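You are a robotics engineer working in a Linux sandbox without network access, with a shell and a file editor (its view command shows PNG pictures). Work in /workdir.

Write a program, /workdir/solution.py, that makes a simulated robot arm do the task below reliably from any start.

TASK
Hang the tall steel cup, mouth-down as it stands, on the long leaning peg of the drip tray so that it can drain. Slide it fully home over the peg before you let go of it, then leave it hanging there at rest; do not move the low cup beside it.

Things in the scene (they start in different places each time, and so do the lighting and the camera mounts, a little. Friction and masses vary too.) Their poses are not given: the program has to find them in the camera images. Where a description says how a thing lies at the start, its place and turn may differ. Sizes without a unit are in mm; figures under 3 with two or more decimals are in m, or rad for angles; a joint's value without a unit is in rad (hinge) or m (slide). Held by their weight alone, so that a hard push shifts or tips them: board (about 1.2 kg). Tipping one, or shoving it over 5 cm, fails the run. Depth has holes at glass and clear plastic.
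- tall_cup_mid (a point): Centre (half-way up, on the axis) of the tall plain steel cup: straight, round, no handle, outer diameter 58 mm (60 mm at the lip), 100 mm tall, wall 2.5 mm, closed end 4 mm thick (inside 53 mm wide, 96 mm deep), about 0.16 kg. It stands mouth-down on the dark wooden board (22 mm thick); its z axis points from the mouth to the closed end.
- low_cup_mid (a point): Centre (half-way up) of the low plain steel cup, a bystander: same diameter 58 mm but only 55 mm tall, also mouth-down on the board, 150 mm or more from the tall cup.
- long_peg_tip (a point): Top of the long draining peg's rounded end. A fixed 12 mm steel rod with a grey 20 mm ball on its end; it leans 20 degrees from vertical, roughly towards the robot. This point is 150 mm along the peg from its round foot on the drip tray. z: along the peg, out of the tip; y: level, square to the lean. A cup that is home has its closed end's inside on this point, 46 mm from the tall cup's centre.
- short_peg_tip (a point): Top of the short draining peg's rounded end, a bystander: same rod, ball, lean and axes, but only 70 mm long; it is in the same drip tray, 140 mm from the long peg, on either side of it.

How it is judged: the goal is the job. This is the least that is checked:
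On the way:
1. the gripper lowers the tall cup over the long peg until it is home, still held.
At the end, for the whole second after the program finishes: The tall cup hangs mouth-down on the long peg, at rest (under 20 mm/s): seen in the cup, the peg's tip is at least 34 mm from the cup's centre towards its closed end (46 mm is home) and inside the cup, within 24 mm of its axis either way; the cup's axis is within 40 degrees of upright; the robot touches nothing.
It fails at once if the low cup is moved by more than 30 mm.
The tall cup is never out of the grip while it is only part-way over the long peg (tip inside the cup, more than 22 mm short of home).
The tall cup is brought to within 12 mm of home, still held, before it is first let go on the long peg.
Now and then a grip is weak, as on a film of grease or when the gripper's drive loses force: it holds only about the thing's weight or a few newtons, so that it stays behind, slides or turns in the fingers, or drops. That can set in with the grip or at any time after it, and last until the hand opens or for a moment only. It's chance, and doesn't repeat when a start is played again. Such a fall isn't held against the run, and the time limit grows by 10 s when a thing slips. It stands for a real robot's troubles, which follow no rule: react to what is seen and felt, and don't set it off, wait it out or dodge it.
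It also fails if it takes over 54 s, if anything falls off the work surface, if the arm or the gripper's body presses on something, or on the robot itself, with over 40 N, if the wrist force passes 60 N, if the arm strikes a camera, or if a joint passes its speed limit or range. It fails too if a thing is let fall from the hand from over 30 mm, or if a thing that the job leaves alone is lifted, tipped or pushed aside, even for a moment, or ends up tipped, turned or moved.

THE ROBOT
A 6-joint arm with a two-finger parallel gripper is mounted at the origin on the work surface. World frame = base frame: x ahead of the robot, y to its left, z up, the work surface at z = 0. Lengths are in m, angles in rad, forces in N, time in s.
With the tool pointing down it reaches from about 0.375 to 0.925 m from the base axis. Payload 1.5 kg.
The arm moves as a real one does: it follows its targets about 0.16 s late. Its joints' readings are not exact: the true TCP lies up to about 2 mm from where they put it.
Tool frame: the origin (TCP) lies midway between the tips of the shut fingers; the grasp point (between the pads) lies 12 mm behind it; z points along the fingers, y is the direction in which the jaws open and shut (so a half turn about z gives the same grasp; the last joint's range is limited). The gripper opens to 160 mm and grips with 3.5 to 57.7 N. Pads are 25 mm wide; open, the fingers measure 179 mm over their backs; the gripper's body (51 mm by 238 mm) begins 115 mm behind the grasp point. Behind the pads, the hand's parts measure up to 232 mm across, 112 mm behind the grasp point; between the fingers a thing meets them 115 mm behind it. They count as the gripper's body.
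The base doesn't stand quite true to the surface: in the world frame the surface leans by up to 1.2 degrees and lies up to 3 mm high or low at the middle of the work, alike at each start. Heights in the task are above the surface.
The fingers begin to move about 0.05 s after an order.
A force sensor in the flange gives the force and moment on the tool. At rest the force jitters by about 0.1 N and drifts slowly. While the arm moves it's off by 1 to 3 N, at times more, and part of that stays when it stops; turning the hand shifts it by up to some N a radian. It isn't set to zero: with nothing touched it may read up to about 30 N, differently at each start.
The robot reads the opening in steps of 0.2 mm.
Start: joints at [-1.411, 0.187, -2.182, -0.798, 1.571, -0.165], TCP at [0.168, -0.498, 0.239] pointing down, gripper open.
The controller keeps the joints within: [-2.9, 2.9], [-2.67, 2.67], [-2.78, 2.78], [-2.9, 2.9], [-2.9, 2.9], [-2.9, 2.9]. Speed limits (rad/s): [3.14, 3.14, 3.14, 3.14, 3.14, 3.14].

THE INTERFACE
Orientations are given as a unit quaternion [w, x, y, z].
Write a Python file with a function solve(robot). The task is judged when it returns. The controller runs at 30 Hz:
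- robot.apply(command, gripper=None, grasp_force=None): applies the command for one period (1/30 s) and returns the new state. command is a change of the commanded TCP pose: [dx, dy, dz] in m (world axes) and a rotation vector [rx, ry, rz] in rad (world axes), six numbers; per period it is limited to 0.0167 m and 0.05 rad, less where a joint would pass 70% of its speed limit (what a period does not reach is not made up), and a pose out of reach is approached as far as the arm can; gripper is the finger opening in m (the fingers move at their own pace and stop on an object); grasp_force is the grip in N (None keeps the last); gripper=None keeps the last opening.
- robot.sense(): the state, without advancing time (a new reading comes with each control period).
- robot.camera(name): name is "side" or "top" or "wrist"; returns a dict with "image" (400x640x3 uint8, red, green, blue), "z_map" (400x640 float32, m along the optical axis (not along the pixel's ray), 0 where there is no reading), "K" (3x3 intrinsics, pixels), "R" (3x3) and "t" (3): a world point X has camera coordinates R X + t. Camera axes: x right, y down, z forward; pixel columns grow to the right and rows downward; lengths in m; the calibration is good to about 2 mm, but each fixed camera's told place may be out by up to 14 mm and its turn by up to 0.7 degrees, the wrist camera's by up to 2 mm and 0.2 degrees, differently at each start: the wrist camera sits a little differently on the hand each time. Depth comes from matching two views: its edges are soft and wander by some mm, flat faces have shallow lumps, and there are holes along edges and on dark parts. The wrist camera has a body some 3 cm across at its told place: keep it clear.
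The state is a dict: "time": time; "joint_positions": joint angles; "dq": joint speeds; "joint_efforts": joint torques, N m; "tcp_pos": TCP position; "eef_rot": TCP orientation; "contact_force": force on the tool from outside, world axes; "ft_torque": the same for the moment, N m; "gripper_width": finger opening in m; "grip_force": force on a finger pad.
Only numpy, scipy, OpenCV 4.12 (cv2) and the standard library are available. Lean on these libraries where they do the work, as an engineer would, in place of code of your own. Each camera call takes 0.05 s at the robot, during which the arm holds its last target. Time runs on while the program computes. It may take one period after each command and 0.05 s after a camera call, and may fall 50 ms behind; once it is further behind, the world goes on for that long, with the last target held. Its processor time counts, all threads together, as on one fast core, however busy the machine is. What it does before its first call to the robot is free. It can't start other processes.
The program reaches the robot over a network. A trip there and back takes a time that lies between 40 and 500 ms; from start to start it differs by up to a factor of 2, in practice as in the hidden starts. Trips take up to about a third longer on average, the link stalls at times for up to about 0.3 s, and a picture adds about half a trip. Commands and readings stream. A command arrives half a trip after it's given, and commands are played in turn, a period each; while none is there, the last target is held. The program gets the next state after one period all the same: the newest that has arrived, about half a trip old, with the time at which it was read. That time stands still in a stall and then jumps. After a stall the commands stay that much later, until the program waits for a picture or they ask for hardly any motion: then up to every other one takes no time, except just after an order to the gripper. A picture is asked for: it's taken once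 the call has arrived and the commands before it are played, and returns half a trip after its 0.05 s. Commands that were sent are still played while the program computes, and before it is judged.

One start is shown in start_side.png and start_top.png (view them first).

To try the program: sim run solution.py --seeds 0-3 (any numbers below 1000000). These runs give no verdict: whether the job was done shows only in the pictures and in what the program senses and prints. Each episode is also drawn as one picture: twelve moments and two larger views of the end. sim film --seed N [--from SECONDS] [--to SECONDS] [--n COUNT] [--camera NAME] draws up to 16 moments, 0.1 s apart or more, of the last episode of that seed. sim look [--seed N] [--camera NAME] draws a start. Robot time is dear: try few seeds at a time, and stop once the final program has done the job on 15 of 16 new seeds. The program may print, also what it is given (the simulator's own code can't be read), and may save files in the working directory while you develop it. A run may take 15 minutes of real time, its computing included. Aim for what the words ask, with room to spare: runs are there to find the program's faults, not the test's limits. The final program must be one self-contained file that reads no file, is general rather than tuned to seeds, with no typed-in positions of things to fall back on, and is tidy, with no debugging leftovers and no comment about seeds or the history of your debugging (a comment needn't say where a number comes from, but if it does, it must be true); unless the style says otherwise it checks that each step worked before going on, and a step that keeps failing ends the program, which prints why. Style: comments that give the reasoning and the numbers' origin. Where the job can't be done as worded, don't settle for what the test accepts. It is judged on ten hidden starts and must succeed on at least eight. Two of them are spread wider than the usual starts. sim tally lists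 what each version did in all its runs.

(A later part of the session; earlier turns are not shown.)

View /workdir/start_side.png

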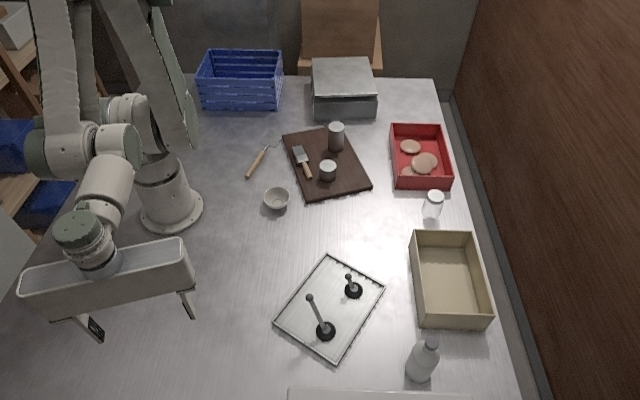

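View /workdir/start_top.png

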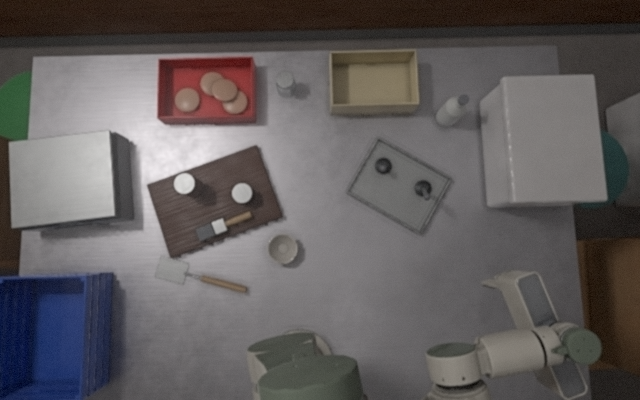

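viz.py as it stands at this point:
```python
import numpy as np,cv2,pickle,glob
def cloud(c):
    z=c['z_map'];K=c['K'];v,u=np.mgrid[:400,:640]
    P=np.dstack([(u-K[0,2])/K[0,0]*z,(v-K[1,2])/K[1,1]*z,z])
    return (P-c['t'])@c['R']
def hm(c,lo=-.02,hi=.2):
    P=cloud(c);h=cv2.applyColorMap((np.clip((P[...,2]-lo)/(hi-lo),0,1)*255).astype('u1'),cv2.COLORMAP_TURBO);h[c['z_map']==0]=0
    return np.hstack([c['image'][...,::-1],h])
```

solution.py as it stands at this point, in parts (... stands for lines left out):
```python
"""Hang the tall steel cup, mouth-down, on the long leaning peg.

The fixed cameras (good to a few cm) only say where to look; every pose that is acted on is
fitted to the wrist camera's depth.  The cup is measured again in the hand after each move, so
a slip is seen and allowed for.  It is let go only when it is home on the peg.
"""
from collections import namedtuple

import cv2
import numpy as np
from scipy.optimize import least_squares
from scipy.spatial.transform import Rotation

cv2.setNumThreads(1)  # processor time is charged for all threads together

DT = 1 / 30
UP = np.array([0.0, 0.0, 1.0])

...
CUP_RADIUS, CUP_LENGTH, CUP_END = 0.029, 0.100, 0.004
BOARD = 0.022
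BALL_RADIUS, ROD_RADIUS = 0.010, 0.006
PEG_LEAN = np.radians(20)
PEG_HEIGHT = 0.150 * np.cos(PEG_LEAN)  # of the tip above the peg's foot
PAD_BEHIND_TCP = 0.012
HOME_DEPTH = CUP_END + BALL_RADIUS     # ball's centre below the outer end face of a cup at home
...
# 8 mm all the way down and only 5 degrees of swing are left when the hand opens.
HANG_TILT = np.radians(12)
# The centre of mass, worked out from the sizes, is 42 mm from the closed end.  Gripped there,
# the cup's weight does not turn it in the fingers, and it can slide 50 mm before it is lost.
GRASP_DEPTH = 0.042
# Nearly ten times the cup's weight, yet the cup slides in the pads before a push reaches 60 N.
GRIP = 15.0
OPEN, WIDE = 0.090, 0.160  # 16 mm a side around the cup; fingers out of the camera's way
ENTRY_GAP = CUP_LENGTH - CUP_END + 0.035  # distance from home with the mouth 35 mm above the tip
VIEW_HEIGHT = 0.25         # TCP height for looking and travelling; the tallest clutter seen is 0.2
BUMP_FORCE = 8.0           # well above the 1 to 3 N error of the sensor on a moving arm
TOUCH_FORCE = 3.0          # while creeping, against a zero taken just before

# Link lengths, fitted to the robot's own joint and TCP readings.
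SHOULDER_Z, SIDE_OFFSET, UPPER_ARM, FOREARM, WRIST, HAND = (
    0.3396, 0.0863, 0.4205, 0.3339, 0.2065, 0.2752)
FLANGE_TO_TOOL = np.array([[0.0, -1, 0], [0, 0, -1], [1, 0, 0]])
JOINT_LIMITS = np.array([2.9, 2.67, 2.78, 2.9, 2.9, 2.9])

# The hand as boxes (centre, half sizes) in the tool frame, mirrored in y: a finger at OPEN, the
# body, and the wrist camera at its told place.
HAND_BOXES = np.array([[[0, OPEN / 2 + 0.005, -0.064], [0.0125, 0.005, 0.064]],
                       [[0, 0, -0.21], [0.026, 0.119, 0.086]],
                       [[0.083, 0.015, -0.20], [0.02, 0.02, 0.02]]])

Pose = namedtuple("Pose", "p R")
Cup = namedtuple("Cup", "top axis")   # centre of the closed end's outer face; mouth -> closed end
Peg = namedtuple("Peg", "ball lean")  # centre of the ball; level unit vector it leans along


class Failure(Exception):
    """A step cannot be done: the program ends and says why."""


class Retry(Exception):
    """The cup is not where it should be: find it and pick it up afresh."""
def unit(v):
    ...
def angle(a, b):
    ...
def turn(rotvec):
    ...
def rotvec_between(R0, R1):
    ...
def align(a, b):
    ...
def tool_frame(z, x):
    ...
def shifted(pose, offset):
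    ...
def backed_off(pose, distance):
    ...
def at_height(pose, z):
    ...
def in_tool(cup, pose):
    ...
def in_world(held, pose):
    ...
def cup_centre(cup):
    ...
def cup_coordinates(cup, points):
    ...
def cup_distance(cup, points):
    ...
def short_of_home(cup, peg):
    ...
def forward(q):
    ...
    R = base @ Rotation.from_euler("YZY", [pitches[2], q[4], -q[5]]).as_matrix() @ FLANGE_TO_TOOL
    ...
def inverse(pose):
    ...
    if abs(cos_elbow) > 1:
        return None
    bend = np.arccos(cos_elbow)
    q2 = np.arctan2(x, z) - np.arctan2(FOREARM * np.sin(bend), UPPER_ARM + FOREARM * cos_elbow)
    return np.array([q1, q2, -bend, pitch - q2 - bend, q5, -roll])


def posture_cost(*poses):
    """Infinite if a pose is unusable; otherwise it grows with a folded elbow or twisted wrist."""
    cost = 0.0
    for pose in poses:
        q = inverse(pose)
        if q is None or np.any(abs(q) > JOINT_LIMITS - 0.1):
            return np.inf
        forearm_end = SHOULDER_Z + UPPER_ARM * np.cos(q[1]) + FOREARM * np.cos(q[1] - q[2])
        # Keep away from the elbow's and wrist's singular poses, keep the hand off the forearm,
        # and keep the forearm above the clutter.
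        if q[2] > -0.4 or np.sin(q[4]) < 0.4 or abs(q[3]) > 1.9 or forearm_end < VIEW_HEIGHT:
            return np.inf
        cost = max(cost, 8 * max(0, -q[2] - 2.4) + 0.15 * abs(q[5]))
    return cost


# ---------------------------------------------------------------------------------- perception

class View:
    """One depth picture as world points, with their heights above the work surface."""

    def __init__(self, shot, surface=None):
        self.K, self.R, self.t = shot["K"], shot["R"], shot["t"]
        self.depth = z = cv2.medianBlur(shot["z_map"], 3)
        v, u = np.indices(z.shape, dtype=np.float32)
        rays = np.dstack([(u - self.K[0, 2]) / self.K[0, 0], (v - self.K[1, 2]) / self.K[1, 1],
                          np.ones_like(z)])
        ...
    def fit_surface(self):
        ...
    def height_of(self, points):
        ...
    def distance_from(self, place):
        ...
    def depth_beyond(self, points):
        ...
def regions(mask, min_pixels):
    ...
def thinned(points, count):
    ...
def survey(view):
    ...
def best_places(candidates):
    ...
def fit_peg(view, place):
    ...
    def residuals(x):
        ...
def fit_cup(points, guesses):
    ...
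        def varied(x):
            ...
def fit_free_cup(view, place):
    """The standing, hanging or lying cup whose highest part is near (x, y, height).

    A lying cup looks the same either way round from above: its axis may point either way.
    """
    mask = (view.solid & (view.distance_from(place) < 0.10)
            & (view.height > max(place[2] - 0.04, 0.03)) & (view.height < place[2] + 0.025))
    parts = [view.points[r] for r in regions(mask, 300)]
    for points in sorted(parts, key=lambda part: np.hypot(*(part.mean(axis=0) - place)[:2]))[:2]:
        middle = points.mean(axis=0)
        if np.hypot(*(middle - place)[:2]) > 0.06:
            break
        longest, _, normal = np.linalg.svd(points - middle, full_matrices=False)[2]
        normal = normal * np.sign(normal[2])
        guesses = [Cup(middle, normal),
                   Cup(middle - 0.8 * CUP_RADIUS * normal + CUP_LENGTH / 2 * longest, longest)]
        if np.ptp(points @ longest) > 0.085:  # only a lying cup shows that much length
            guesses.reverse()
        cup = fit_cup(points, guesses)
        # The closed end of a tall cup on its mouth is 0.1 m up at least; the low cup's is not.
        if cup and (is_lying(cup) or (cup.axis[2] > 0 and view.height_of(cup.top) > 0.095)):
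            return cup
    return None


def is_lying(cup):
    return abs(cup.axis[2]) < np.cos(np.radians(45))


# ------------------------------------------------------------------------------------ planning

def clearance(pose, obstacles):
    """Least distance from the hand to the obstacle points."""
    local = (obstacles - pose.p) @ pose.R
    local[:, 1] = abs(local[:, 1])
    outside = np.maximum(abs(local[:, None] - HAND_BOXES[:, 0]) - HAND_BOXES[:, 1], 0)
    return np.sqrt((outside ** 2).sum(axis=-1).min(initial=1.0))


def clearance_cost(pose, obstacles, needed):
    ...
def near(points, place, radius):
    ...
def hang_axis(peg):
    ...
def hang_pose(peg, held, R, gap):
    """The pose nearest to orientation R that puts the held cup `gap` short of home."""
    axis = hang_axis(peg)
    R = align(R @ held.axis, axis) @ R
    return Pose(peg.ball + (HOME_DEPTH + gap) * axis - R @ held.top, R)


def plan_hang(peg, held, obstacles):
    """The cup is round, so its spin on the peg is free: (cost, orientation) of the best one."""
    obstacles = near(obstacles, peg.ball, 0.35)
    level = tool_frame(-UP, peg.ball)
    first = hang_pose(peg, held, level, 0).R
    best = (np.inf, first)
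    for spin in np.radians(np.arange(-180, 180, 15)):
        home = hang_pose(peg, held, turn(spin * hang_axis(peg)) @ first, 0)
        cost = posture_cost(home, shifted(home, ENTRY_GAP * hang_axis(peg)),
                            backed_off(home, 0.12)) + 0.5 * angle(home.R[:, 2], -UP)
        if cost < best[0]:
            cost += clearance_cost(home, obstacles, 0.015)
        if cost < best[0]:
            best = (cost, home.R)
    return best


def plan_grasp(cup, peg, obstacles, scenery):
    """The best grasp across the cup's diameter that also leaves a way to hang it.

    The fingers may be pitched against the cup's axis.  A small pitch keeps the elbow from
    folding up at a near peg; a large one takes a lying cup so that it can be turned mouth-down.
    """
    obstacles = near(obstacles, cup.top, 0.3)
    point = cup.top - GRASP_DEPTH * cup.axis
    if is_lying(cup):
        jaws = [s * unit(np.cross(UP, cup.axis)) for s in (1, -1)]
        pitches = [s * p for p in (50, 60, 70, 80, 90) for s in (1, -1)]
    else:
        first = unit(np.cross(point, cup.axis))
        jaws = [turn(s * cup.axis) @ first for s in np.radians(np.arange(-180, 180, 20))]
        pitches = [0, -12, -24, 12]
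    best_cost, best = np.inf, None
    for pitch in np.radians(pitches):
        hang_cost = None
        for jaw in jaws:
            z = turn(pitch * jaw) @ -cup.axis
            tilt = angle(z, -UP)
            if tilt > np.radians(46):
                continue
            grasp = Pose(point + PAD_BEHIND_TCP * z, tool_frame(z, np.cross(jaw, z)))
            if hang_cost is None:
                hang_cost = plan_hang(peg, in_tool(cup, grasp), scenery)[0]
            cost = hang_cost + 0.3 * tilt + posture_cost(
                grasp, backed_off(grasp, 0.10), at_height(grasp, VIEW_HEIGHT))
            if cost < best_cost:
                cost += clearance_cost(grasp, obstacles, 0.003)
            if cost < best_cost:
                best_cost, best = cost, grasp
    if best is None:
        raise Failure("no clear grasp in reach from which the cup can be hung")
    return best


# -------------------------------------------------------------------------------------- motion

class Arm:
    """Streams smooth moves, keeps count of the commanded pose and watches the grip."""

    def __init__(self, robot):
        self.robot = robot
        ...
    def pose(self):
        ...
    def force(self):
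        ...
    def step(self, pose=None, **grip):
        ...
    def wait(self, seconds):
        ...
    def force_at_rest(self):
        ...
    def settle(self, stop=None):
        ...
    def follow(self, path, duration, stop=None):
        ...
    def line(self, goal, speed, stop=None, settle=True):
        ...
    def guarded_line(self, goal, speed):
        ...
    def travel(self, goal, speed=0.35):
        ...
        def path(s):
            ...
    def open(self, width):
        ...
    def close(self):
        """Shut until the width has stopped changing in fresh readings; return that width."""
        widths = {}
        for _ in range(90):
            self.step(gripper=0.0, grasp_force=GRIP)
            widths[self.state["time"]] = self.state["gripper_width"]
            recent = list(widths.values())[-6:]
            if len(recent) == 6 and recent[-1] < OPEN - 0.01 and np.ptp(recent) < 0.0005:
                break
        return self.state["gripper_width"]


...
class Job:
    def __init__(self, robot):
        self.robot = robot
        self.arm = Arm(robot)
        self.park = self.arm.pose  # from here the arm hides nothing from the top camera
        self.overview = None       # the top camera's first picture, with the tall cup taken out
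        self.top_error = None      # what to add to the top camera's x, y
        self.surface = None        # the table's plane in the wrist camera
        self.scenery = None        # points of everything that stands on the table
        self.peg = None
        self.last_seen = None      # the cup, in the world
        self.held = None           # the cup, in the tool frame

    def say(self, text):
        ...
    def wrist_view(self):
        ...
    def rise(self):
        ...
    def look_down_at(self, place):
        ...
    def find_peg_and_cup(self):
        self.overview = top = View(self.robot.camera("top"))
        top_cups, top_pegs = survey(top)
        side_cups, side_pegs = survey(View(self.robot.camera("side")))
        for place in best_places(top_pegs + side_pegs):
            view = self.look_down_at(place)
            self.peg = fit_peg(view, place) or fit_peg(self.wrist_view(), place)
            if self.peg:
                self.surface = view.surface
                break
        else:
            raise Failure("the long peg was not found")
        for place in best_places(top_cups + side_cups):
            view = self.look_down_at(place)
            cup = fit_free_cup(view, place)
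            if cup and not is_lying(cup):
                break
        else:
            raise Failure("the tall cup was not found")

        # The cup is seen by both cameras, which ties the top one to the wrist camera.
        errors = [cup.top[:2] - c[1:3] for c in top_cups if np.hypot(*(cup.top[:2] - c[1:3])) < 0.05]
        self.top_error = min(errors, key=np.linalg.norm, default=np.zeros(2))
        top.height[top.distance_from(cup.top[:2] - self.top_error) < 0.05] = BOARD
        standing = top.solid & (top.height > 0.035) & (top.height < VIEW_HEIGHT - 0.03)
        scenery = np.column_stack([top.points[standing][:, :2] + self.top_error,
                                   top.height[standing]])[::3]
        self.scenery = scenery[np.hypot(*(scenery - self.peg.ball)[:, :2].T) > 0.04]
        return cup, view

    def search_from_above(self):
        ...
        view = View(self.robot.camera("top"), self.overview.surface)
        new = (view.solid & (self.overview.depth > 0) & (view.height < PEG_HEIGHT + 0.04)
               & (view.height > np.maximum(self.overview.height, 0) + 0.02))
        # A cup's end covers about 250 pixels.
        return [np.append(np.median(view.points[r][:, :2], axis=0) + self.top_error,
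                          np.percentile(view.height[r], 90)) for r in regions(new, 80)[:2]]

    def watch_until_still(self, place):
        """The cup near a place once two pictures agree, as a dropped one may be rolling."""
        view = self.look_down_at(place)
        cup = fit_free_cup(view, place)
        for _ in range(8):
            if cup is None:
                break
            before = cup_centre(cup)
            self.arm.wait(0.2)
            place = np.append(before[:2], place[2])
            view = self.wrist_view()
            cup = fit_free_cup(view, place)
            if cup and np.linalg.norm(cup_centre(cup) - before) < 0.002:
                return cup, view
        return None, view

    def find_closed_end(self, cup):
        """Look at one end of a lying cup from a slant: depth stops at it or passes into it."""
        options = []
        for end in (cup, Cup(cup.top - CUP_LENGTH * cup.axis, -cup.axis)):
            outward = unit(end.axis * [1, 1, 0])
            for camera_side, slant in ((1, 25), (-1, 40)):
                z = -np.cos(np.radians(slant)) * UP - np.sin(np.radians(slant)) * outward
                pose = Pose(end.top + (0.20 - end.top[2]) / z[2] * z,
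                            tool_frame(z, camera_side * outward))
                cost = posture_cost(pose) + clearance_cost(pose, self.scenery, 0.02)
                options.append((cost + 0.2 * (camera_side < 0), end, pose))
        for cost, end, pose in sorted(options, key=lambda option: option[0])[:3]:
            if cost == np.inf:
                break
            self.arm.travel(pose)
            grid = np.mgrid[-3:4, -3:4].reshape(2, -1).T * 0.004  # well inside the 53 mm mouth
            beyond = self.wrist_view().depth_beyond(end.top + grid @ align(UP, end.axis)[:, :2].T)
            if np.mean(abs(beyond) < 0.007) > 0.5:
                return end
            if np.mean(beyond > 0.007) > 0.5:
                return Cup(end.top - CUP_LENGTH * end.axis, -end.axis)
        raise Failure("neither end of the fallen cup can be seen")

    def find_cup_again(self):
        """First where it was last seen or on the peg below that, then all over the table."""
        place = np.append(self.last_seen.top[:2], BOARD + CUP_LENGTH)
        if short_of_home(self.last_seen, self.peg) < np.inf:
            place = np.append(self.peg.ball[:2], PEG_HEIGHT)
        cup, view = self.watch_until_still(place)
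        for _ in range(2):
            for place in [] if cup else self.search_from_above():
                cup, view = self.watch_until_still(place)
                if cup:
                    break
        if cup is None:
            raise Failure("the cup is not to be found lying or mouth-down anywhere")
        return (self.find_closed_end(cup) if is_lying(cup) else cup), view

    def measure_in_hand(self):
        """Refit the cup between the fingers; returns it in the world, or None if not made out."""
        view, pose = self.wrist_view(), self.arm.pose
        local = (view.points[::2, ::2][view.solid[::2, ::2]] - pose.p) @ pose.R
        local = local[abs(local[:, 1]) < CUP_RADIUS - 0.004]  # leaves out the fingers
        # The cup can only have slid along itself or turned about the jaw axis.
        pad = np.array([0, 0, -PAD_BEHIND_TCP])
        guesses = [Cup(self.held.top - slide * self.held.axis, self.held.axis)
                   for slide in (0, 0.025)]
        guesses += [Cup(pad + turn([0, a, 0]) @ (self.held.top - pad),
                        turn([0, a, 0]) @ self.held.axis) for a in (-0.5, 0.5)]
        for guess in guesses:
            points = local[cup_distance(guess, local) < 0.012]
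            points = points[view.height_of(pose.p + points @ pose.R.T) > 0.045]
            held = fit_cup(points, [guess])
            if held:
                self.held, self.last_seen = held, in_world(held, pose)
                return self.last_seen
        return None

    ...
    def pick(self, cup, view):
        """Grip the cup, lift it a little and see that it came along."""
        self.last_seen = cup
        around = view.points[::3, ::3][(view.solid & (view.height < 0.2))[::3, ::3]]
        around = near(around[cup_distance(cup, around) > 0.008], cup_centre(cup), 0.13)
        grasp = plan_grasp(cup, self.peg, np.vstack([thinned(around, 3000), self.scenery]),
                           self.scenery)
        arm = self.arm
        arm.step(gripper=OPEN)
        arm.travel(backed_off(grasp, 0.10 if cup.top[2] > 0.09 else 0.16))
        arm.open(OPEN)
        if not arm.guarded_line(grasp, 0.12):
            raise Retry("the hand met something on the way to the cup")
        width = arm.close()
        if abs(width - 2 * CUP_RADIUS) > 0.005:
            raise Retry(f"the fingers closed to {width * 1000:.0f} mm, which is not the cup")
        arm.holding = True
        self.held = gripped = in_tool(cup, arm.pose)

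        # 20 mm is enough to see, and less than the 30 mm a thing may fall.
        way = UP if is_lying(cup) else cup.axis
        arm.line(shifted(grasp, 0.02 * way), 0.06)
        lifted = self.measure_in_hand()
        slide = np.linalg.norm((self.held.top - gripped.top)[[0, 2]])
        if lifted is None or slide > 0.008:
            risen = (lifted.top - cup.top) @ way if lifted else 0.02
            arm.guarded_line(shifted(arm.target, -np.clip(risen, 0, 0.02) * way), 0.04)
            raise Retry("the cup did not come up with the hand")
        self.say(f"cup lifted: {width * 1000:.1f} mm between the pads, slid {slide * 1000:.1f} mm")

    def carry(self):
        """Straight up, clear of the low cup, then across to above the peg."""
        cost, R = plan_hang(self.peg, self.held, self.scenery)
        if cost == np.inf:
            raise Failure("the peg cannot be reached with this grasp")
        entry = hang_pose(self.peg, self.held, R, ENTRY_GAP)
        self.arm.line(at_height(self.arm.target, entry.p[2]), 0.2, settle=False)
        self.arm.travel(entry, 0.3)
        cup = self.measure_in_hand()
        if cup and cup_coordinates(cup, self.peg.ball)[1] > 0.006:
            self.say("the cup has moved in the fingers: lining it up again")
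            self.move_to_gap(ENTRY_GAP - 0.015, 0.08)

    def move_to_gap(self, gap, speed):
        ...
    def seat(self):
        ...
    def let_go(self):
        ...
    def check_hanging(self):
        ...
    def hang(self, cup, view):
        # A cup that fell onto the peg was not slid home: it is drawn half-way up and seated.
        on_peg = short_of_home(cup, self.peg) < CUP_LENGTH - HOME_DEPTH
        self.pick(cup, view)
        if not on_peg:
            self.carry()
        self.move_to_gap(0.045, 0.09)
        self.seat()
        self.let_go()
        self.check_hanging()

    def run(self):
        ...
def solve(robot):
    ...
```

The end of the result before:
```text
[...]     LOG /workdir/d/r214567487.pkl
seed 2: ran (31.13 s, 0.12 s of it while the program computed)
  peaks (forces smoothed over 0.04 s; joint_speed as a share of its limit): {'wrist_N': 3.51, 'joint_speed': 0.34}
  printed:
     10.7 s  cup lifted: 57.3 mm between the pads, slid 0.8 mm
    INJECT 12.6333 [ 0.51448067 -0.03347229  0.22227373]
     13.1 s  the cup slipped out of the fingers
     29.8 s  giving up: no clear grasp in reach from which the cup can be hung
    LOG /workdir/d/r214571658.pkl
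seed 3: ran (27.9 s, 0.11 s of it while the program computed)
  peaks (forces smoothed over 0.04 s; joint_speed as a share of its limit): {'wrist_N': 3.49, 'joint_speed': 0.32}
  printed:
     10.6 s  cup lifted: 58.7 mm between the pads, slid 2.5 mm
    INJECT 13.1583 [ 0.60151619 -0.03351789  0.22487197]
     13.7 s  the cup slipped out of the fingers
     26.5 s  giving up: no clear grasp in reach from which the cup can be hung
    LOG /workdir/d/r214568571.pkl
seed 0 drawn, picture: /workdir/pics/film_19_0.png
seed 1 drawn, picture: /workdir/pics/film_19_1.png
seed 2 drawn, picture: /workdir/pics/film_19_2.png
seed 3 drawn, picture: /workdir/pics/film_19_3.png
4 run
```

```bash
cd /workdir; python3 -c "
from viz import *
I=[]
for f in ['214568554','214567487','214571658','214568571']:
  S,C=pickle.load(open('d/r%s.pkl'%f,'rb'))
  print([(n,round(s['time'],1)) for n,c,s in C])
  T=[c for n,c,s in C if n=='top']
  I.append(np.hstack([T[-1]['image'][...,::-1],C[-2][1]['image'][...,::-1],C[-1][1]['image'][...,::-1]]))
cv2.imwrite('m.png',np.vstack(I))"
```

View /workdir/m.png

```text
[('top', 0.1), ('side', 0.2), ('wrist', 3.5), ('wrist', 6.4), ('wrist', 10.7), ('wrist', 16.5), ('top', 21.3), ('wrist', 23.9), ('wrist', 24.5), ('wrist', 24.9), ('wrist', 25.3), ('wrist', 27.3)]
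[('top', 0.1), ('side', 0.3), ('wrist', 4.1), ('wrist', 6.9), ('wrist', 11.5), ('wrist', 16.9), ('top', 21.2), ('wrist', 24.3), ('wrist', 24.7), ('wrist', 27.2)]
[('top', 0.2), ('side', 0.3), ('wrist', 3.6), ('wrist', 6.2), ('wrist', 10.6), ('wrist', 14.7), ('top', 18.3), ('wrist', 22.6), ('wrist', 22.9), ('wrist', 24.8), ('wrist', 29.7)]
[('top', 0.1), ('side', 0.2), ('wrist', 3.6), ('wrist', 6.3), ('wrist', 10.6), ('wrist', 16.3), ('top', 21.1), ('wrist', 24.2), ('wrist', 24.5), ('wrist', 26.5)]
```

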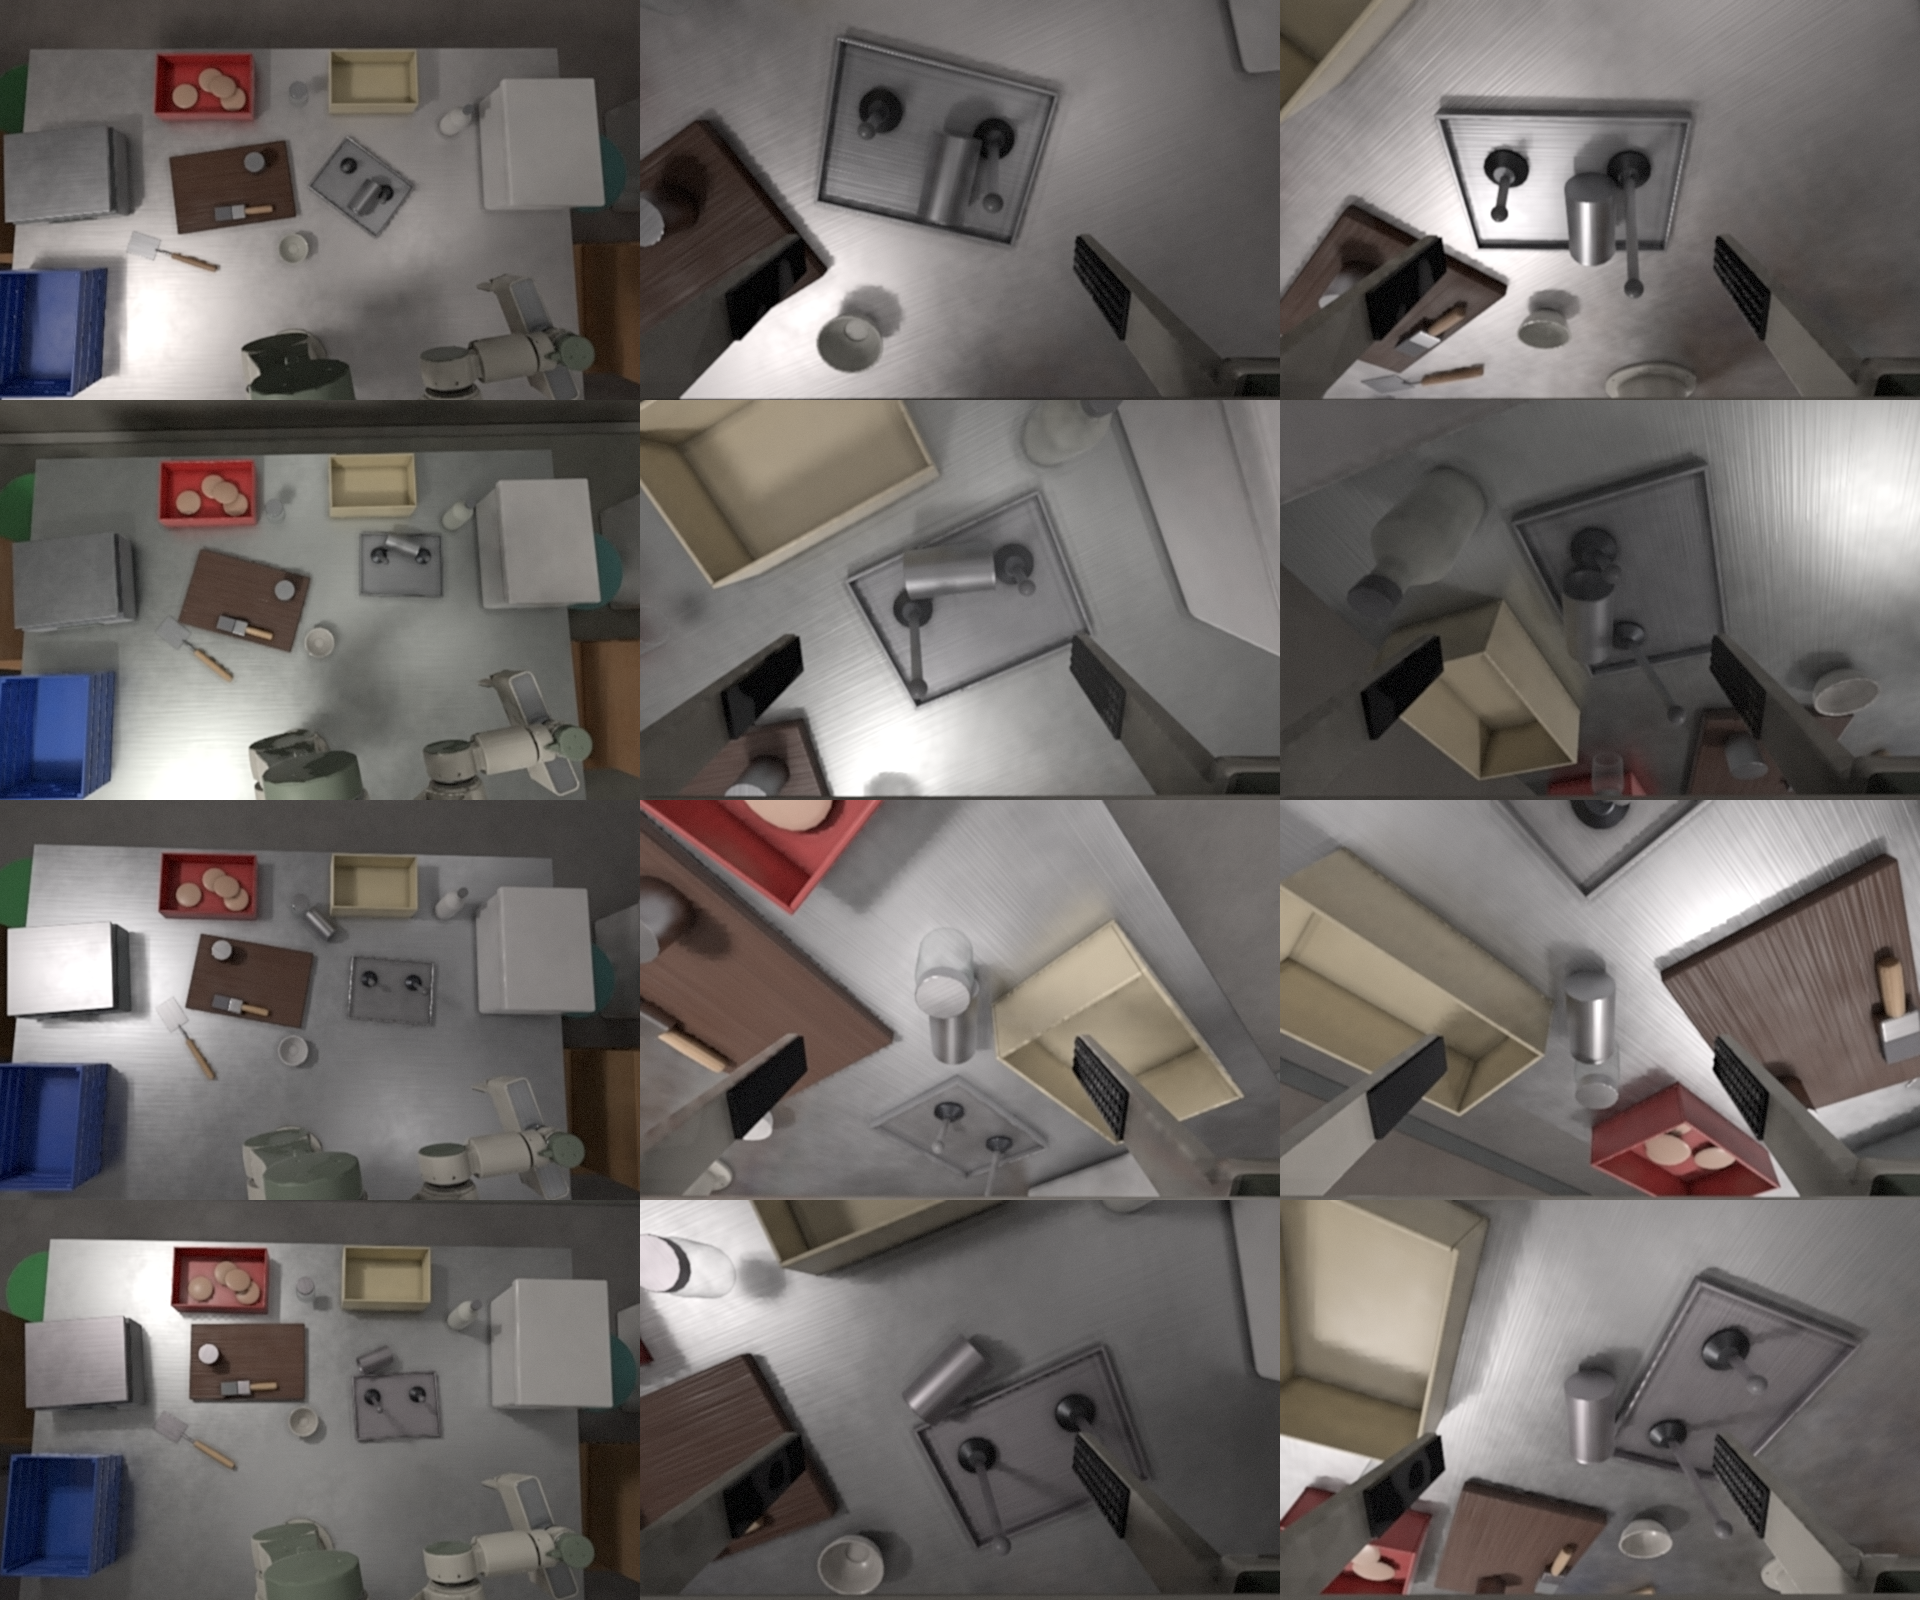

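```bash
cd /workdir; cat > t4.py <<'E'
import solution as so
from solution import *
import pickle,glob
np.set_printoptions(precision=3,suppress=True,linewidth=170)
class Replay:
    def __init__(s,f): s.S,s.C=pickle.load(open(f,'rb'));s.i=0;s.j=0
    def sense(s): return s.S[max(s.i-1,0)][2]
    def apply(s,*a,**k): s.i=min(s.i+1,len(s.S));return s.S[s.i-1][2]
    def camera(s,n):
        s.j+=1;assert s.C[s.j-1][0]==n
        return s.C[s.j-1][1]
pg=so.plan_grasp;cases=[]
def spy(*a):
    if is_lying(a[0]):cases.append(a)
    return pg(*a)
so.plan_grasp=spy
for f in ['214568554','214567487','214571658','214568571']:
    so.solve(Replay('d/r%s.pkl'%f))
pickle.dump([(tuple(c),tuple(p),o,s) for c,p,o,s in cases],open('cases.pkl','wb'))
for cup,peg,obs,sc in cases:
    print(cup,peg);point=cup.top-GRASP_DEPTH*cup.axis
    for pitch in np.radians([50,60,70,80,90,-50,-60,-70,-80,-90]):
      for s in (1,-1):
        jaw=s*unit(np.cross(UP,cup.axis));z=turn(pitch*jaw)@-cup.axis
        if angle(z,-UP)>.8:continue
        g=Pose(point+PAD_BEHIND_TCP*z,tool_frame(z,np.cross(jaw,z)))
        print(round(np.degrees(pitch)),s,'hang %.2f'%plan_hang(peg,in_tool(cup,g),sc)[0],'post %.2f'%posture_cost(g,backed_off(g,.1),at_height(g,.25)),'clear %.4f'%clearance(g,obs),inverse(g))
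E
python3 t4.py
```

```text
 10.7 s  cup lifted: 57.1 mm between the pads, slid 1.4 mm
 13.9 s  the cup slipped out of the fingers
 27.3 s  giving up: no clear grasp in reach from which the cup can be hung
 11.5 s  cup lifted: 57.7 mm between the pads, slid 1.3 mm
 14.6 s  the cup slipped out of the fingers
 27.3 s  giving up: no clear grasp in reach from which the cup can be hung
 10.7 s  cup lifted: 57.3 mm between the pads, slid 0.8 mm
 13.1 s  the cup slipped out of the fingers
 29.8 s  giving up: no clear grasp in reach from which the cup can be hung
 10.6 s  cup lifted: 58.7 mm between the pads, slid 2.5 mm
 13.7 s  the cup slipped out of the fingers
 26.5 s  giving up: no clear grasp in reach from which the cup can be hung
Cup(top=array([ 0.527, -0.244,  0.032]), axis=array([ 0.803, -0.596, -0.007])) Peg(ball=array([ 0.463, -0.251,  0.136]), lean=array([-0.793,  0.609,  0.   ]))
50 -1 hang 0.79 post 0.01 clear 0.0011 [-0.593  0.861 -1.54  -0.126  1.601  0.035]
60 -1 hang 0.91 post 0.01 clear 0.0011 [-0.59   0.78  -1.754 -0.434  1.596  0.042]
70 -1 hang inf post 0.01 clear 0.0000 [-0.587  0.737 -1.948 -0.758  1.589  0.049]
80 -1 hang inf post 0.01 clear 0.0000 [-0.583  0.741 -2.12  -1.109  1.581  0.055]
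90 -1 hang inf post 0.01 clear 0.0000 [-0.578  0.807 -2.262 -1.491  1.571  0.061]
-50 1 hang 0.34 post inf clear 0.0011 [-0.593  0.861 -1.54  -0.126  1.601 -3.106]
-60 1 hang 0.42 post inf clear 0.0011 [-0.59   0.78  -1.754 -0.434  1.596 -3.099]
-70 1 hang 0.52 post inf clear 0.0000 [-0.587  0.737 -1.948 -0.758  1.589 -3.093]
-80 1 hang 0.64 post inf clear 0.0000 [-0.583  0.741 -2.12  -1.109  1.581 -3.086]
-90 1 hang 1.02 post inf clear 0.0000 [-0.578  0.807 -2.262 -1.491  1.571 -3.081]
Cup(top=array([ 0.669, -0.282,  0.033]), axis=array([ 0.334,  0.943, -0.004])) Peg(ball=array([ 0.578, -0.259,  0.136]), lean=array([-1.   ,  0.014,  0.   ]))
50 -1 hang 0.71 post inf clear 0.0065 [-0.342  1.09  -1.6   -1.12   0.868 -1.573]
60 -1 hang 0.82 post 0.24 clear 0.0000 [-0.393  1.043 -1.626 -1.129  1.044 -1.632]
70 -1 hang 0.94 post 0.25 clear 0.0000 [-0.451  1.004 -1.641 -1.115  1.22  -1.689]
80 -1 hang inf post 0.26 clear 0.0000 [-0.512  0.976 -1.644 -1.08   1.395 -1.745]
90 -1 hang inf post 0.27 clear 0.0013 [-0.573  0.959 -1.634 -1.023  1.567 -1.804]
-50 1 hang 0.38 post inf clear 0.0065 [-0.342  1.09  -1.6   -1.12   0.868  1.569]
-60 1 hang 0.50 post 0.24 clear 0.0000 [-0.393  1.043 -1.626 -1.129  1.044  1.509]
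-70 1 hang 0.68 post 0.23 clear 0.0000 [-0.451  1.004 -1.641 -1.115  1.22   1.453]
-80 1 hang inf post 0.21 clear 0.0000 [-0.512  0.976 -1.644 -1.08   1.395  1.397]
-90 1 hang inf post 0.20 clear 0.0013 [-0.573  0.959 -1.634 -1.023  1.567  1.337]
Cup(top=array([ 0.686, -0.112,  0.03 ]), axis=array([-0.693, -0.72 , -0.009])) Peg(ball=array([ 0.494, -0.372,  0.135]), lean=array([-0.998,  0.066,  0.   ]))
50 -1 hang 0.69 post inf clear 0.0052 [-0.468  1.151 -1.869 -1.695  2.241  1.955]
60 -1 hang 0.80 post inf clear 0.0004 [-0.412  1.069 -1.86  -1.56   2.067  1.976]
70 -1 hang 0.92 post inf clear 0.0002 [-0.353  1.009 -1.822 -1.409  1.897  2.009]
80 -1 hang 1.05 post 0.31 clear 0.0000 [-0.294  0.97  -1.76  -1.244  1.734  2.05 ]
90 -1 hang inf post 0.32 clear 0.0000 [-0.237  0.953 -1.676 -1.063  1.578  2.101]
-50 1 hang 0.39 post inf clear 0.0052 [-0.468  1.151 -1.869 -1.695  2.241 -1.186]
-60 1 hang 0.50 post inf clear 0.0004 [-0.412  1.069 -1.86  -1.56   2.067 -1.165]
-70 1 hang 0.61 post inf clear 0.0002 [-0.353  1.009 -1.822 -1.409  1.897 -1.133]
-80 1 hang 0.71 post 0.17 clear 0.0000 [-0.294  0.97  -1.76  -1.244  1.734 -1.091]
-90 1 hang inf post 0.16 clear 0.0000 [-0.237  0.953 -1.676 -1.063  1.578 -1.041]
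Cup(top=array([ 0.61 , -0.26 ,  0.029]), axis=array([ 0.42 , -0.908, -0.007])) Peg(ball=array([ 0.428, -0.215,  0.136]), lean=array([-0.994, -0.114,  0.   ]))
50 -1 hang 0.71 post 0.06 clear 0.0000 [-0.63   0.968 -1.343 -0.101  1.891  0.401]
60 -1 hang 0.82 post 0.07 clear 0.0000 [-0.605  0.893 -1.543 -0.398  1.831  0.471]
70 -1 hang 0.94 post 0.08 clear 0.0000 [-0.574  0.85  -1.712 -0.687  1.758  0.535]
80 -1 hang inf post 0.09 clear 0.0016 [-0.539  0.841 -1.854 -0.974  1.673  0.591]
90 -1 hang inf post 0.10 clear 0.0020 [-0.497  0.867 -1.967 -1.258  1.575  0.64 ]
-50 1 hang 0.39 post 0.42 clear 0.0000 [-0.63   0.968 -1.343 -0.101  1.891 -2.741]
-60 1 hang 0.47 post 0.41 clear 0.0000 [-0.605  0.893 -1.543 -0.398  1.831 -2.671]
-70 1 hang 0.55 post 0.39 clear 0.0000 [-0.574  0.85  -1.712 -0.687  1.758 -2.607]
-80 1 hang 0.63 post 0.38 clear 0.0016 [-0.539  0.841 -1.854 -0.974  1.673 -2.55 ]
-90 1 hang 0.70 post 0.38 clear 0.0020 [-0.497  0.867 -1.967 -1.258  1.575 -2.501]
```

```bash
cd /workdir; python3 - <<'E'
s=open('solution.py').read()
def rep(a,b):
    global s
    assert s.count(a)==1,(s.count(a),a)
    s=s.replace(a,b)
def between(a,b,new):
    global s
    i=s.index(a);j=s.index(b,i);s=s[:i]+new+s[j:]
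rep("from collections import namedtuple\n","from collections import namedtuple\nfrom itertools import product\n")
rep("OPEN, WIDE = 0.090, 0.160  # 16 mm a side around the cup; fingers out of the camera's way\n",
"""OPEN = 0.090               # 16 mm a side around the cup
NARROW = 0.072             # 7 mm a side, for a cup that has rolled up against something
WIDE = 0.160               # fingers out of the camera's way
""")
between("# The hand as boxes","Pose = namedtuple","")
rep('''Peg = namedtuple("Peg", "ball lean")  # centre of the ball; level unit vector it leans along
''','''Peg = namedtuple("Peg", "ball lean")  # centre of the ball; level unit vector it leans along
Grasp = namedtuple("Grasp", "pose opening way")  # `way`: the line the hand comes and leaves on
''')
between("def posture_cost","# ---------------------------------------------------------------------------------- perception",'''def posture_cost(*poses):
    """Infinite if a pose is unusable; otherwise it grows with a folded elbow or twisted wrist."""
    cost = 0.0
    for pose in poses:
        q = inverse(pose)
        if q is None or np.any(abs(q) > JOINT_LIMITS - 0.1):
            return np.inf
        # Keep away from the elbow's and wrist's singular poses, and the hand off the forearm.
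        if q[2] > -0.4 or np.sin(q[4]) < 0.4 or abs(q[3]) > 1.9:
            return np.inf
        cost = max(cost, 8 * max(0, -q[2] - 2.4) + 0.15 * abs(q[5]))
    return cost


def wrist_link(pose):
    """Three points along the link between the forearm and the hand."""
    q = inverse(pose)
    link = turn(q[0] * UP) @ turn([0, q[1] - q[2] + q[3], 0]) @ (WRIST * UP)
    return pose.p - HAND * pose.R[:, 2] - np.outer([0, 0.5, 1], link)


''')
rep('''        # The closed end of a tall cup on its mouth is 0.1 m up at least; the low cup's is not.
        if cup and (is_lying(cup) or (cup.axis[2] > 0 and view.height_of(cup.top) > 0.095)):
            return cup
    return None
''','''        if cup and is_lying(cup):
            return cup
        # The closed end of a tall cup on its mouth is 0.1 m up at least; the low cup's is not.
        if cup and cup.axis[2] > 0 and view.height_of(cup.top) > 0.095:
            return centred_on_face(cup, points)
    return None


def centred_on_face(cup, points):
    """From above hardly any wall is seen, so the end face's outline places the cup better."""
    across = align(UP, cup.axis)[:, :2]
    face = (points[abs(cup_coordinates(cup, points)[0]) < 0.002] - cup.top) @ across
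    if len(face) < 100:
        return cup
    centre_mm, radius_mm = cv2.minEnclosingCircle((1000 * face).astype(np.float32))
    if abs(radius_mm / 1000 - CUP_RADIUS) > 0.003:
        return cup
    return Cup(cup.top + across @ centre_mm / 1000, cup.axis)
''')
between("def clearance(pose","def near(",'''def clearance(pose, obstacles, opening):
    """Least distance from the hand to the obstacle points."""
    # Boxes (centre, half sizes) in the tool frame, mirrored in y: a finger, the gripper's body,
    # and the wrist camera at its told place.
    boxes = np.array([[[0, opening / 2 + 0.0045, -0.064], [0.0125, 0.0045, 0.064]],
                      [[0, 0, -0.21], [0.026, 0.119, 0.086]],
                      [[0.083, 0.015, -0.20], [0.02, 0.02, 0.02]]])
    local = (obstacles - pose.p) @ pose.R
    local[:, 1] = abs(local[:, 1])
    outside = np.maximum(abs(local[:, None] - boxes[:, 0]) - boxes[:, 1], 0)
    return np.sqrt((outside ** 2).sum(axis=-1).min(initial=1.0))


def clearance_cost(pose, obstacles, needed, opening=OPEN):
    """Infinite with less room than needed, nothing with 20 mm to spare."""
    room = clearance(pose, obstacles, opening)
    return np.inf if room < needed else 60 * max(0, needed + 0.02 - room)


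def wrist_is_clear(pose, scenery):
    """The wrist link's thickness is not given: 0.1 m about its middle is a generous guess."""
    link = wrist_link(pose)
    return link[:, 2].min() > 0.14 and cdist(link, scenery).min(initial=1.0) > 0.1


''')
rep("from scipy.spatial.transform","from scipy.spatial.distance import cdist\nfrom scipy.spatial.transform")
rep("def plan_hang(peg, held, obstacles)","def plan_hang(peg, held, scenery)")
rep("obstacles = near(obstacles, peg.ball, 0.35)","obstacles = near(scenery, peg.ball, 0.35)")
rep('''        if cost < best[0]:
            best = (cost, home.R)''','''        if cost < best[0] and wrist_is_clear(home, scenery):
            best = (cost, home.R)''')
between("def plan_grasp","# -------------------------------------------------------------------------------------- motion",'''def grasp_options(cup, peg):
    """Grasps across the cup's diameter, as (penalty, pitch, grasp).

    The fingers may be pitched against the cup's axis.  A small pitch keeps the elbow from
    folding up at a near peg; a large one takes a lying cup so that it can be turned mouth-down.
    A lying cup has usually rolled up against something, so its grasp may also be moved along
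    it, rolled about it, or made shallower.
    """
    if is_lying(cup):
        jaw = unit(np.cross(UP, cup.axis))
        spins = [flip + roll for flip in (0, 180) for roll in (0, 15, -15, 30, -30)]
        pitches = [sign * p for p in (50, 60, 70, 80, 90) for sign in (1, -1)]
        spots = list(product((GRASP_DEPTH, 0.025, 0.058, 0.072), (0, 0.007)))
        opening, way = NARROW, UP
        if np.hypot(*(cup_centre(cup) - peg.ball)[:2]) < 0.09:  # the peg may overhang it
            way = np.cos(PEG_LEAN) * UP + np.sin(PEG_LEAN) * peg.lean
    else:
        jaw = unit(np.cross(cup.top, cup.axis))
        spins, pitches, spots = range(-180, 180, 20), (0, -12, -24, 12), [(GRASP_DEPTH, 0)]
        opening, way = OPEN, cup.axis
    for spin, pitch in product(spins, pitches):
        y = turn(np.radians(spin) * cup.axis) @ jaw
        z = turn(np.radians(pitch) * y) @ -cup.axis
        tilt = angle(z, -UP)
        if tilt > np.radians(46):
            continue
        R = tool_frame(z, np.cross(y, z))
        raised = -unit(z - (z @ cup.axis) * cup.axis) if is_lying(cup) else np.zeros(3)
        for depth, shallower in spots:
            p = cup.top - depth * cup.axis + shallower * raised + PAD_BEHIND_TCP * z
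            penalty = 0.3 * tilt + 10 * abs(depth - GRASP_DEPTH) + 50 * shallower
            yield penalty, pitch, Grasp(Pose(p, R), opening, way)


def along_way(grasp, z):
    """The pose at height z on the way to or from a grasp."""
    return shifted(grasp.pose, (z - grasp.pose.p[2]) / grasp.way[2] * grasp.way)


def plan_grasp(cup, peg, obstacles, scenery):
    """The best clear grasp that also leaves a way to hang the cup."""
    obstacles = near(obstacles, cup.top, 0.3)
    best_cost, best, hang_costs = np.inf, None, {}
    for cost, pitch, grasp in sorted(grasp_options(cup, peg), key=lambda option: option[0]):
        pose = grasp.pose
        if pitch not in hang_costs:
            hang_costs[pitch] = plan_hang(peg, in_tool(cup, pose), scenery)[0]
        cost += hang_costs[pitch]
        if cost < best_cost:
            cost += posture_cost(pose, along_way(grasp, VIEW_HEIGHT))
        tightest = 0.0
        for rise in (0, 0.02, 0.045, 0.075, 0.11):
            if cost + tightest < best_cost:
                tightest = max(tightest, clearance_cost(shifted(pose, rise * grasp.way), obstacles,
                                                        0.003, grasp.opening))
        if cost + tightest < best_cost and wrist_is_clear(pose, scenery):
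            best_cost, best = cost + tightest, grasp
    if best is None:
        raise Failure("no clear grasp in reach from which the cup can be hung")
    return best


''')
rep('''        widths = {}
''','''        widths, start = {}, self.state["gripper_width"]
''')
rep("recent[-1] < OPEN - 0.01 and","recent[-1] < start - 0.006 and")
rep('''        self.overview = None       # the top camera's first picture, with the tall cup taken out
        self.top_error = None      # what to add to the top camera's x, y
''','''        self.empty = {}            # fixed camera -> its first view, with the tall cup taken out
        self.error = {}            # fixed camera -> what to add to its x, y
''')
rep('''        self.overview = top = View(self.robot.camera("top"))
        top_cups, top_pegs = survey(top)
        side_cups, side_pegs = survey(View(self.robot.camera("side")))
        for place in best_places(top_pegs + side_pegs):''','''        cups, pegs = {}, {}
        for name in ("top", "side"):
            self.empty[name] = View(self.robot.camera(name))
            cups[name], pegs[name] = survey(self.empty[name])
        for place in best_places(pegs["top"] + pegs["side"]):''')
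rep("best_places(top_cups + side_cups)",'best_places(cups["top"] + cups["side"])')
between("        # The cup is seen by both cameras","    def watch_until_still",'''        # The cup is seen by all the cameras, which ties the fixed ones to the wrist camera.
        for name, first in self.empty.items():
            errors = [cup.top[:2] - candidate[1:3] for candidate in cups[name]]
            self.error[name] = min((e for e in errors if np.linalg.norm(e) < 0.05),
                                   key=np.linalg.norm, default=np.zeros(2))
            first.height[first.distance_from(cup.top[:2] - self.error[name]) < 0.05] = BOARD
        top = self.empty["top"]
        standing = top.solid & (top.height > 0.035) & (top.height < VIEW_HEIGHT - 0.03)
        scenery = np.column_stack([top.points[standing][:, :2] + self.error["top"],
                                   top.height[standing]])[::3]
        self.scenery = scenery[np.hypot(*(scenery - self.peg.ball)[:, :2].T) > 0.04]
        return cup, view

    def new_places(self):
        """Where the fixed cameras show something below the hand that was not there at first."""
        found = []
        for name, first in self.empty.items():
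            view = View(self.robot.camera(name), first.surface)
            reach = view.distance_from((0, 0))
            new = (view.solid & (first.depth > 0) & (reach > 0.2) & (reach < 1.0)
                   & (view.height < PEG_HEIGHT + 0.03)
                   & (view.height > np.maximum(first.height, 0) + 0.02))
            for region in regions(new, 80):  # a cup's end alone covers about 250 pixels
                centre = np.median(view.points[region][:, :2], axis=0) + self.error[name]
                found.append((-region.sum(), *centre, np.percentile(view.height[region], 90)))
        return best_places(found)[:2]

''')
rep("cost = posture_cost(pose) + clearance_cost(pose, self.scenery, 0.02)\n                options.append((cost + 0.2 * (camera_side < 0), end, pose))",
"""cost = posture_cost(pose) + clearance_cost(pose, self.scenery, 0.02, WIDE)
                if cost < np.inf and wrist_is_clear(pose, self.scenery):
                    options.append((cost + 0.2 * (camera_side < 0), end, pose))""")
rep('''        for cost, end, pose in sorted(options, key=lambda option: option[0])[:3]:
            if cost == np.inf:
                break
''','''        for _, end, pose in sorted(options, key=lambda option: option[0])[:3]:
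''')
between("    def find_cup_again","    def measure_in_hand",'''    def find_cup_again(self):
        """Ask the fixed cameras; if the arm hides the cup, look under the hand, then park it."""
        under_hand = np.append(self.arm.target.p[:2], BOARD + CUP_LENGTH)
        if np.hypot(*(under_hand - self.peg.ball)[:2]) < 0.08:
            under_hand = np.append(self.peg.ball[:2], PEG_HEIGHT)
        self.rise()
        self.arm.wait(0.4)
        for search in range(3):
            if search == 2:
                self.arm.travel(self.park)
            for place in self.new_places() or [under_hand]:
                cup, view = self.watch_until_still(place)
                if cup:
                    return (self.find_closed_end(cup) if is_lying(cup) else cup), view
        raise Failure("the cup is not to be found lying or mouth-down anywhere")

''')
rep('''        self.last_seen = None      # the cup, in the world
''','')
rep('''                self.held, self.last_seen = held, in_world(held, pose)
                return self.last_seen''','''                self.held = held
                return in_world(held, pose)''')
rep("        self.last_seen = cup\n","")
rep("> 0.008], cup_centre(cup), 0.13)","> 0.005], cup_centre(cup), 0.13)")
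rep('''        arm.step(gripper=OPEN)
        arm.travel(backed_off(grasp, 0.10 if cup.top[2] > 0.09 else 0.16))
        arm.open(OPEN)
        if not arm.guarded_line(grasp, 0.12):''','''        arm.step(gripper=grasp.opening)
        arm.travel(along_way(grasp, max(PEG_HEIGHT + 0.04, cup.top[2] + 0.04)))
        arm.open(grasp.opening)
        if not arm.guarded_line(grasp.pose, 0.13):''')
rep('''        way = UP if is_lying(cup) else cup.axis
        arm.line(shifted(grasp, 0.02 * way), 0.06)''','''        way = grasp.way
        arm.line(shifted(grasp.pose, 0.02 * way), 0.06)''')
rep('''slid {slide * 1000:.1f} mm")
''','''slid {slide * 1000:.1f} mm")
        return grasp
''')
rep('''    def carry(self):
        """Straight up, clear''','''    def carry(self, grasp):
        """Up the way the hand came, clear''')
rep("self.arm.line(at_height(self.arm.target, entry.p[2]), 0.2, settle=False)","self.arm.line(along_way(grasp, entry.p[2]), 0.2, settle=False)")
rep('''        self.pick(cup, view)
        if not on_peg:
            self.carry()''','''        grasp = self.pick(cup, view)
        if not on_peg:
            self.carry(grasp)''')
open('solution.py','w').write(s)
E
cat > t5.py <<'E'
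from solution import *
import pickle,time
np.set_printoptions(precision=3,suppress=True,linewidth=170)
for c,p,o,s in pickle.load(open('cases.pkl','rb')):
    c=Cup(*c);p=Peg(*p);t=time.time()
    try:g=plan_grasp(c,p,o,s)
    except Failure as e:print(e,time.time()-t);continue
    print(in_tool(c,g.pose),g.pose.R[2],g.way,clearance(g.pose,o,g.opening),time.time()-t)
E
OMP_NUM_THREADS=1 python3 t5.py
```

```text
Cup(top=array([ 0.054, -0.   , -0.035]), axis=array([ 0.866, -0.   , -0.5  ])) [-0.489  0.259 -0.833] [-0.271  0.208  0.94 ] 0.007529497275909993 0.13130593299865723
Cup(top=array([-0.037,  0.   , -0.034]), axis=array([-0.766,  0.   , -0.643])) [ 0.646  0.    -0.763] [0. 0. 1.] 0.010593318908164772 0.1761782169342041
Cup(top=array([-0.019,  0.   , -0.028]), axis=array([-0.766,  0.   , -0.643])) [ 0.65 -0.   -0.76] [0. 0. 1.] 0.011212567630859191 0.17006468772888184
Cup(top=array([ 0.019,  0.   , -0.028]), axis=array([ 0.766, -0.   , -0.643])) [-0.648  0.    -0.762] [0. 0. 1.] 0.009547949291357083 0.23903918266296387
```

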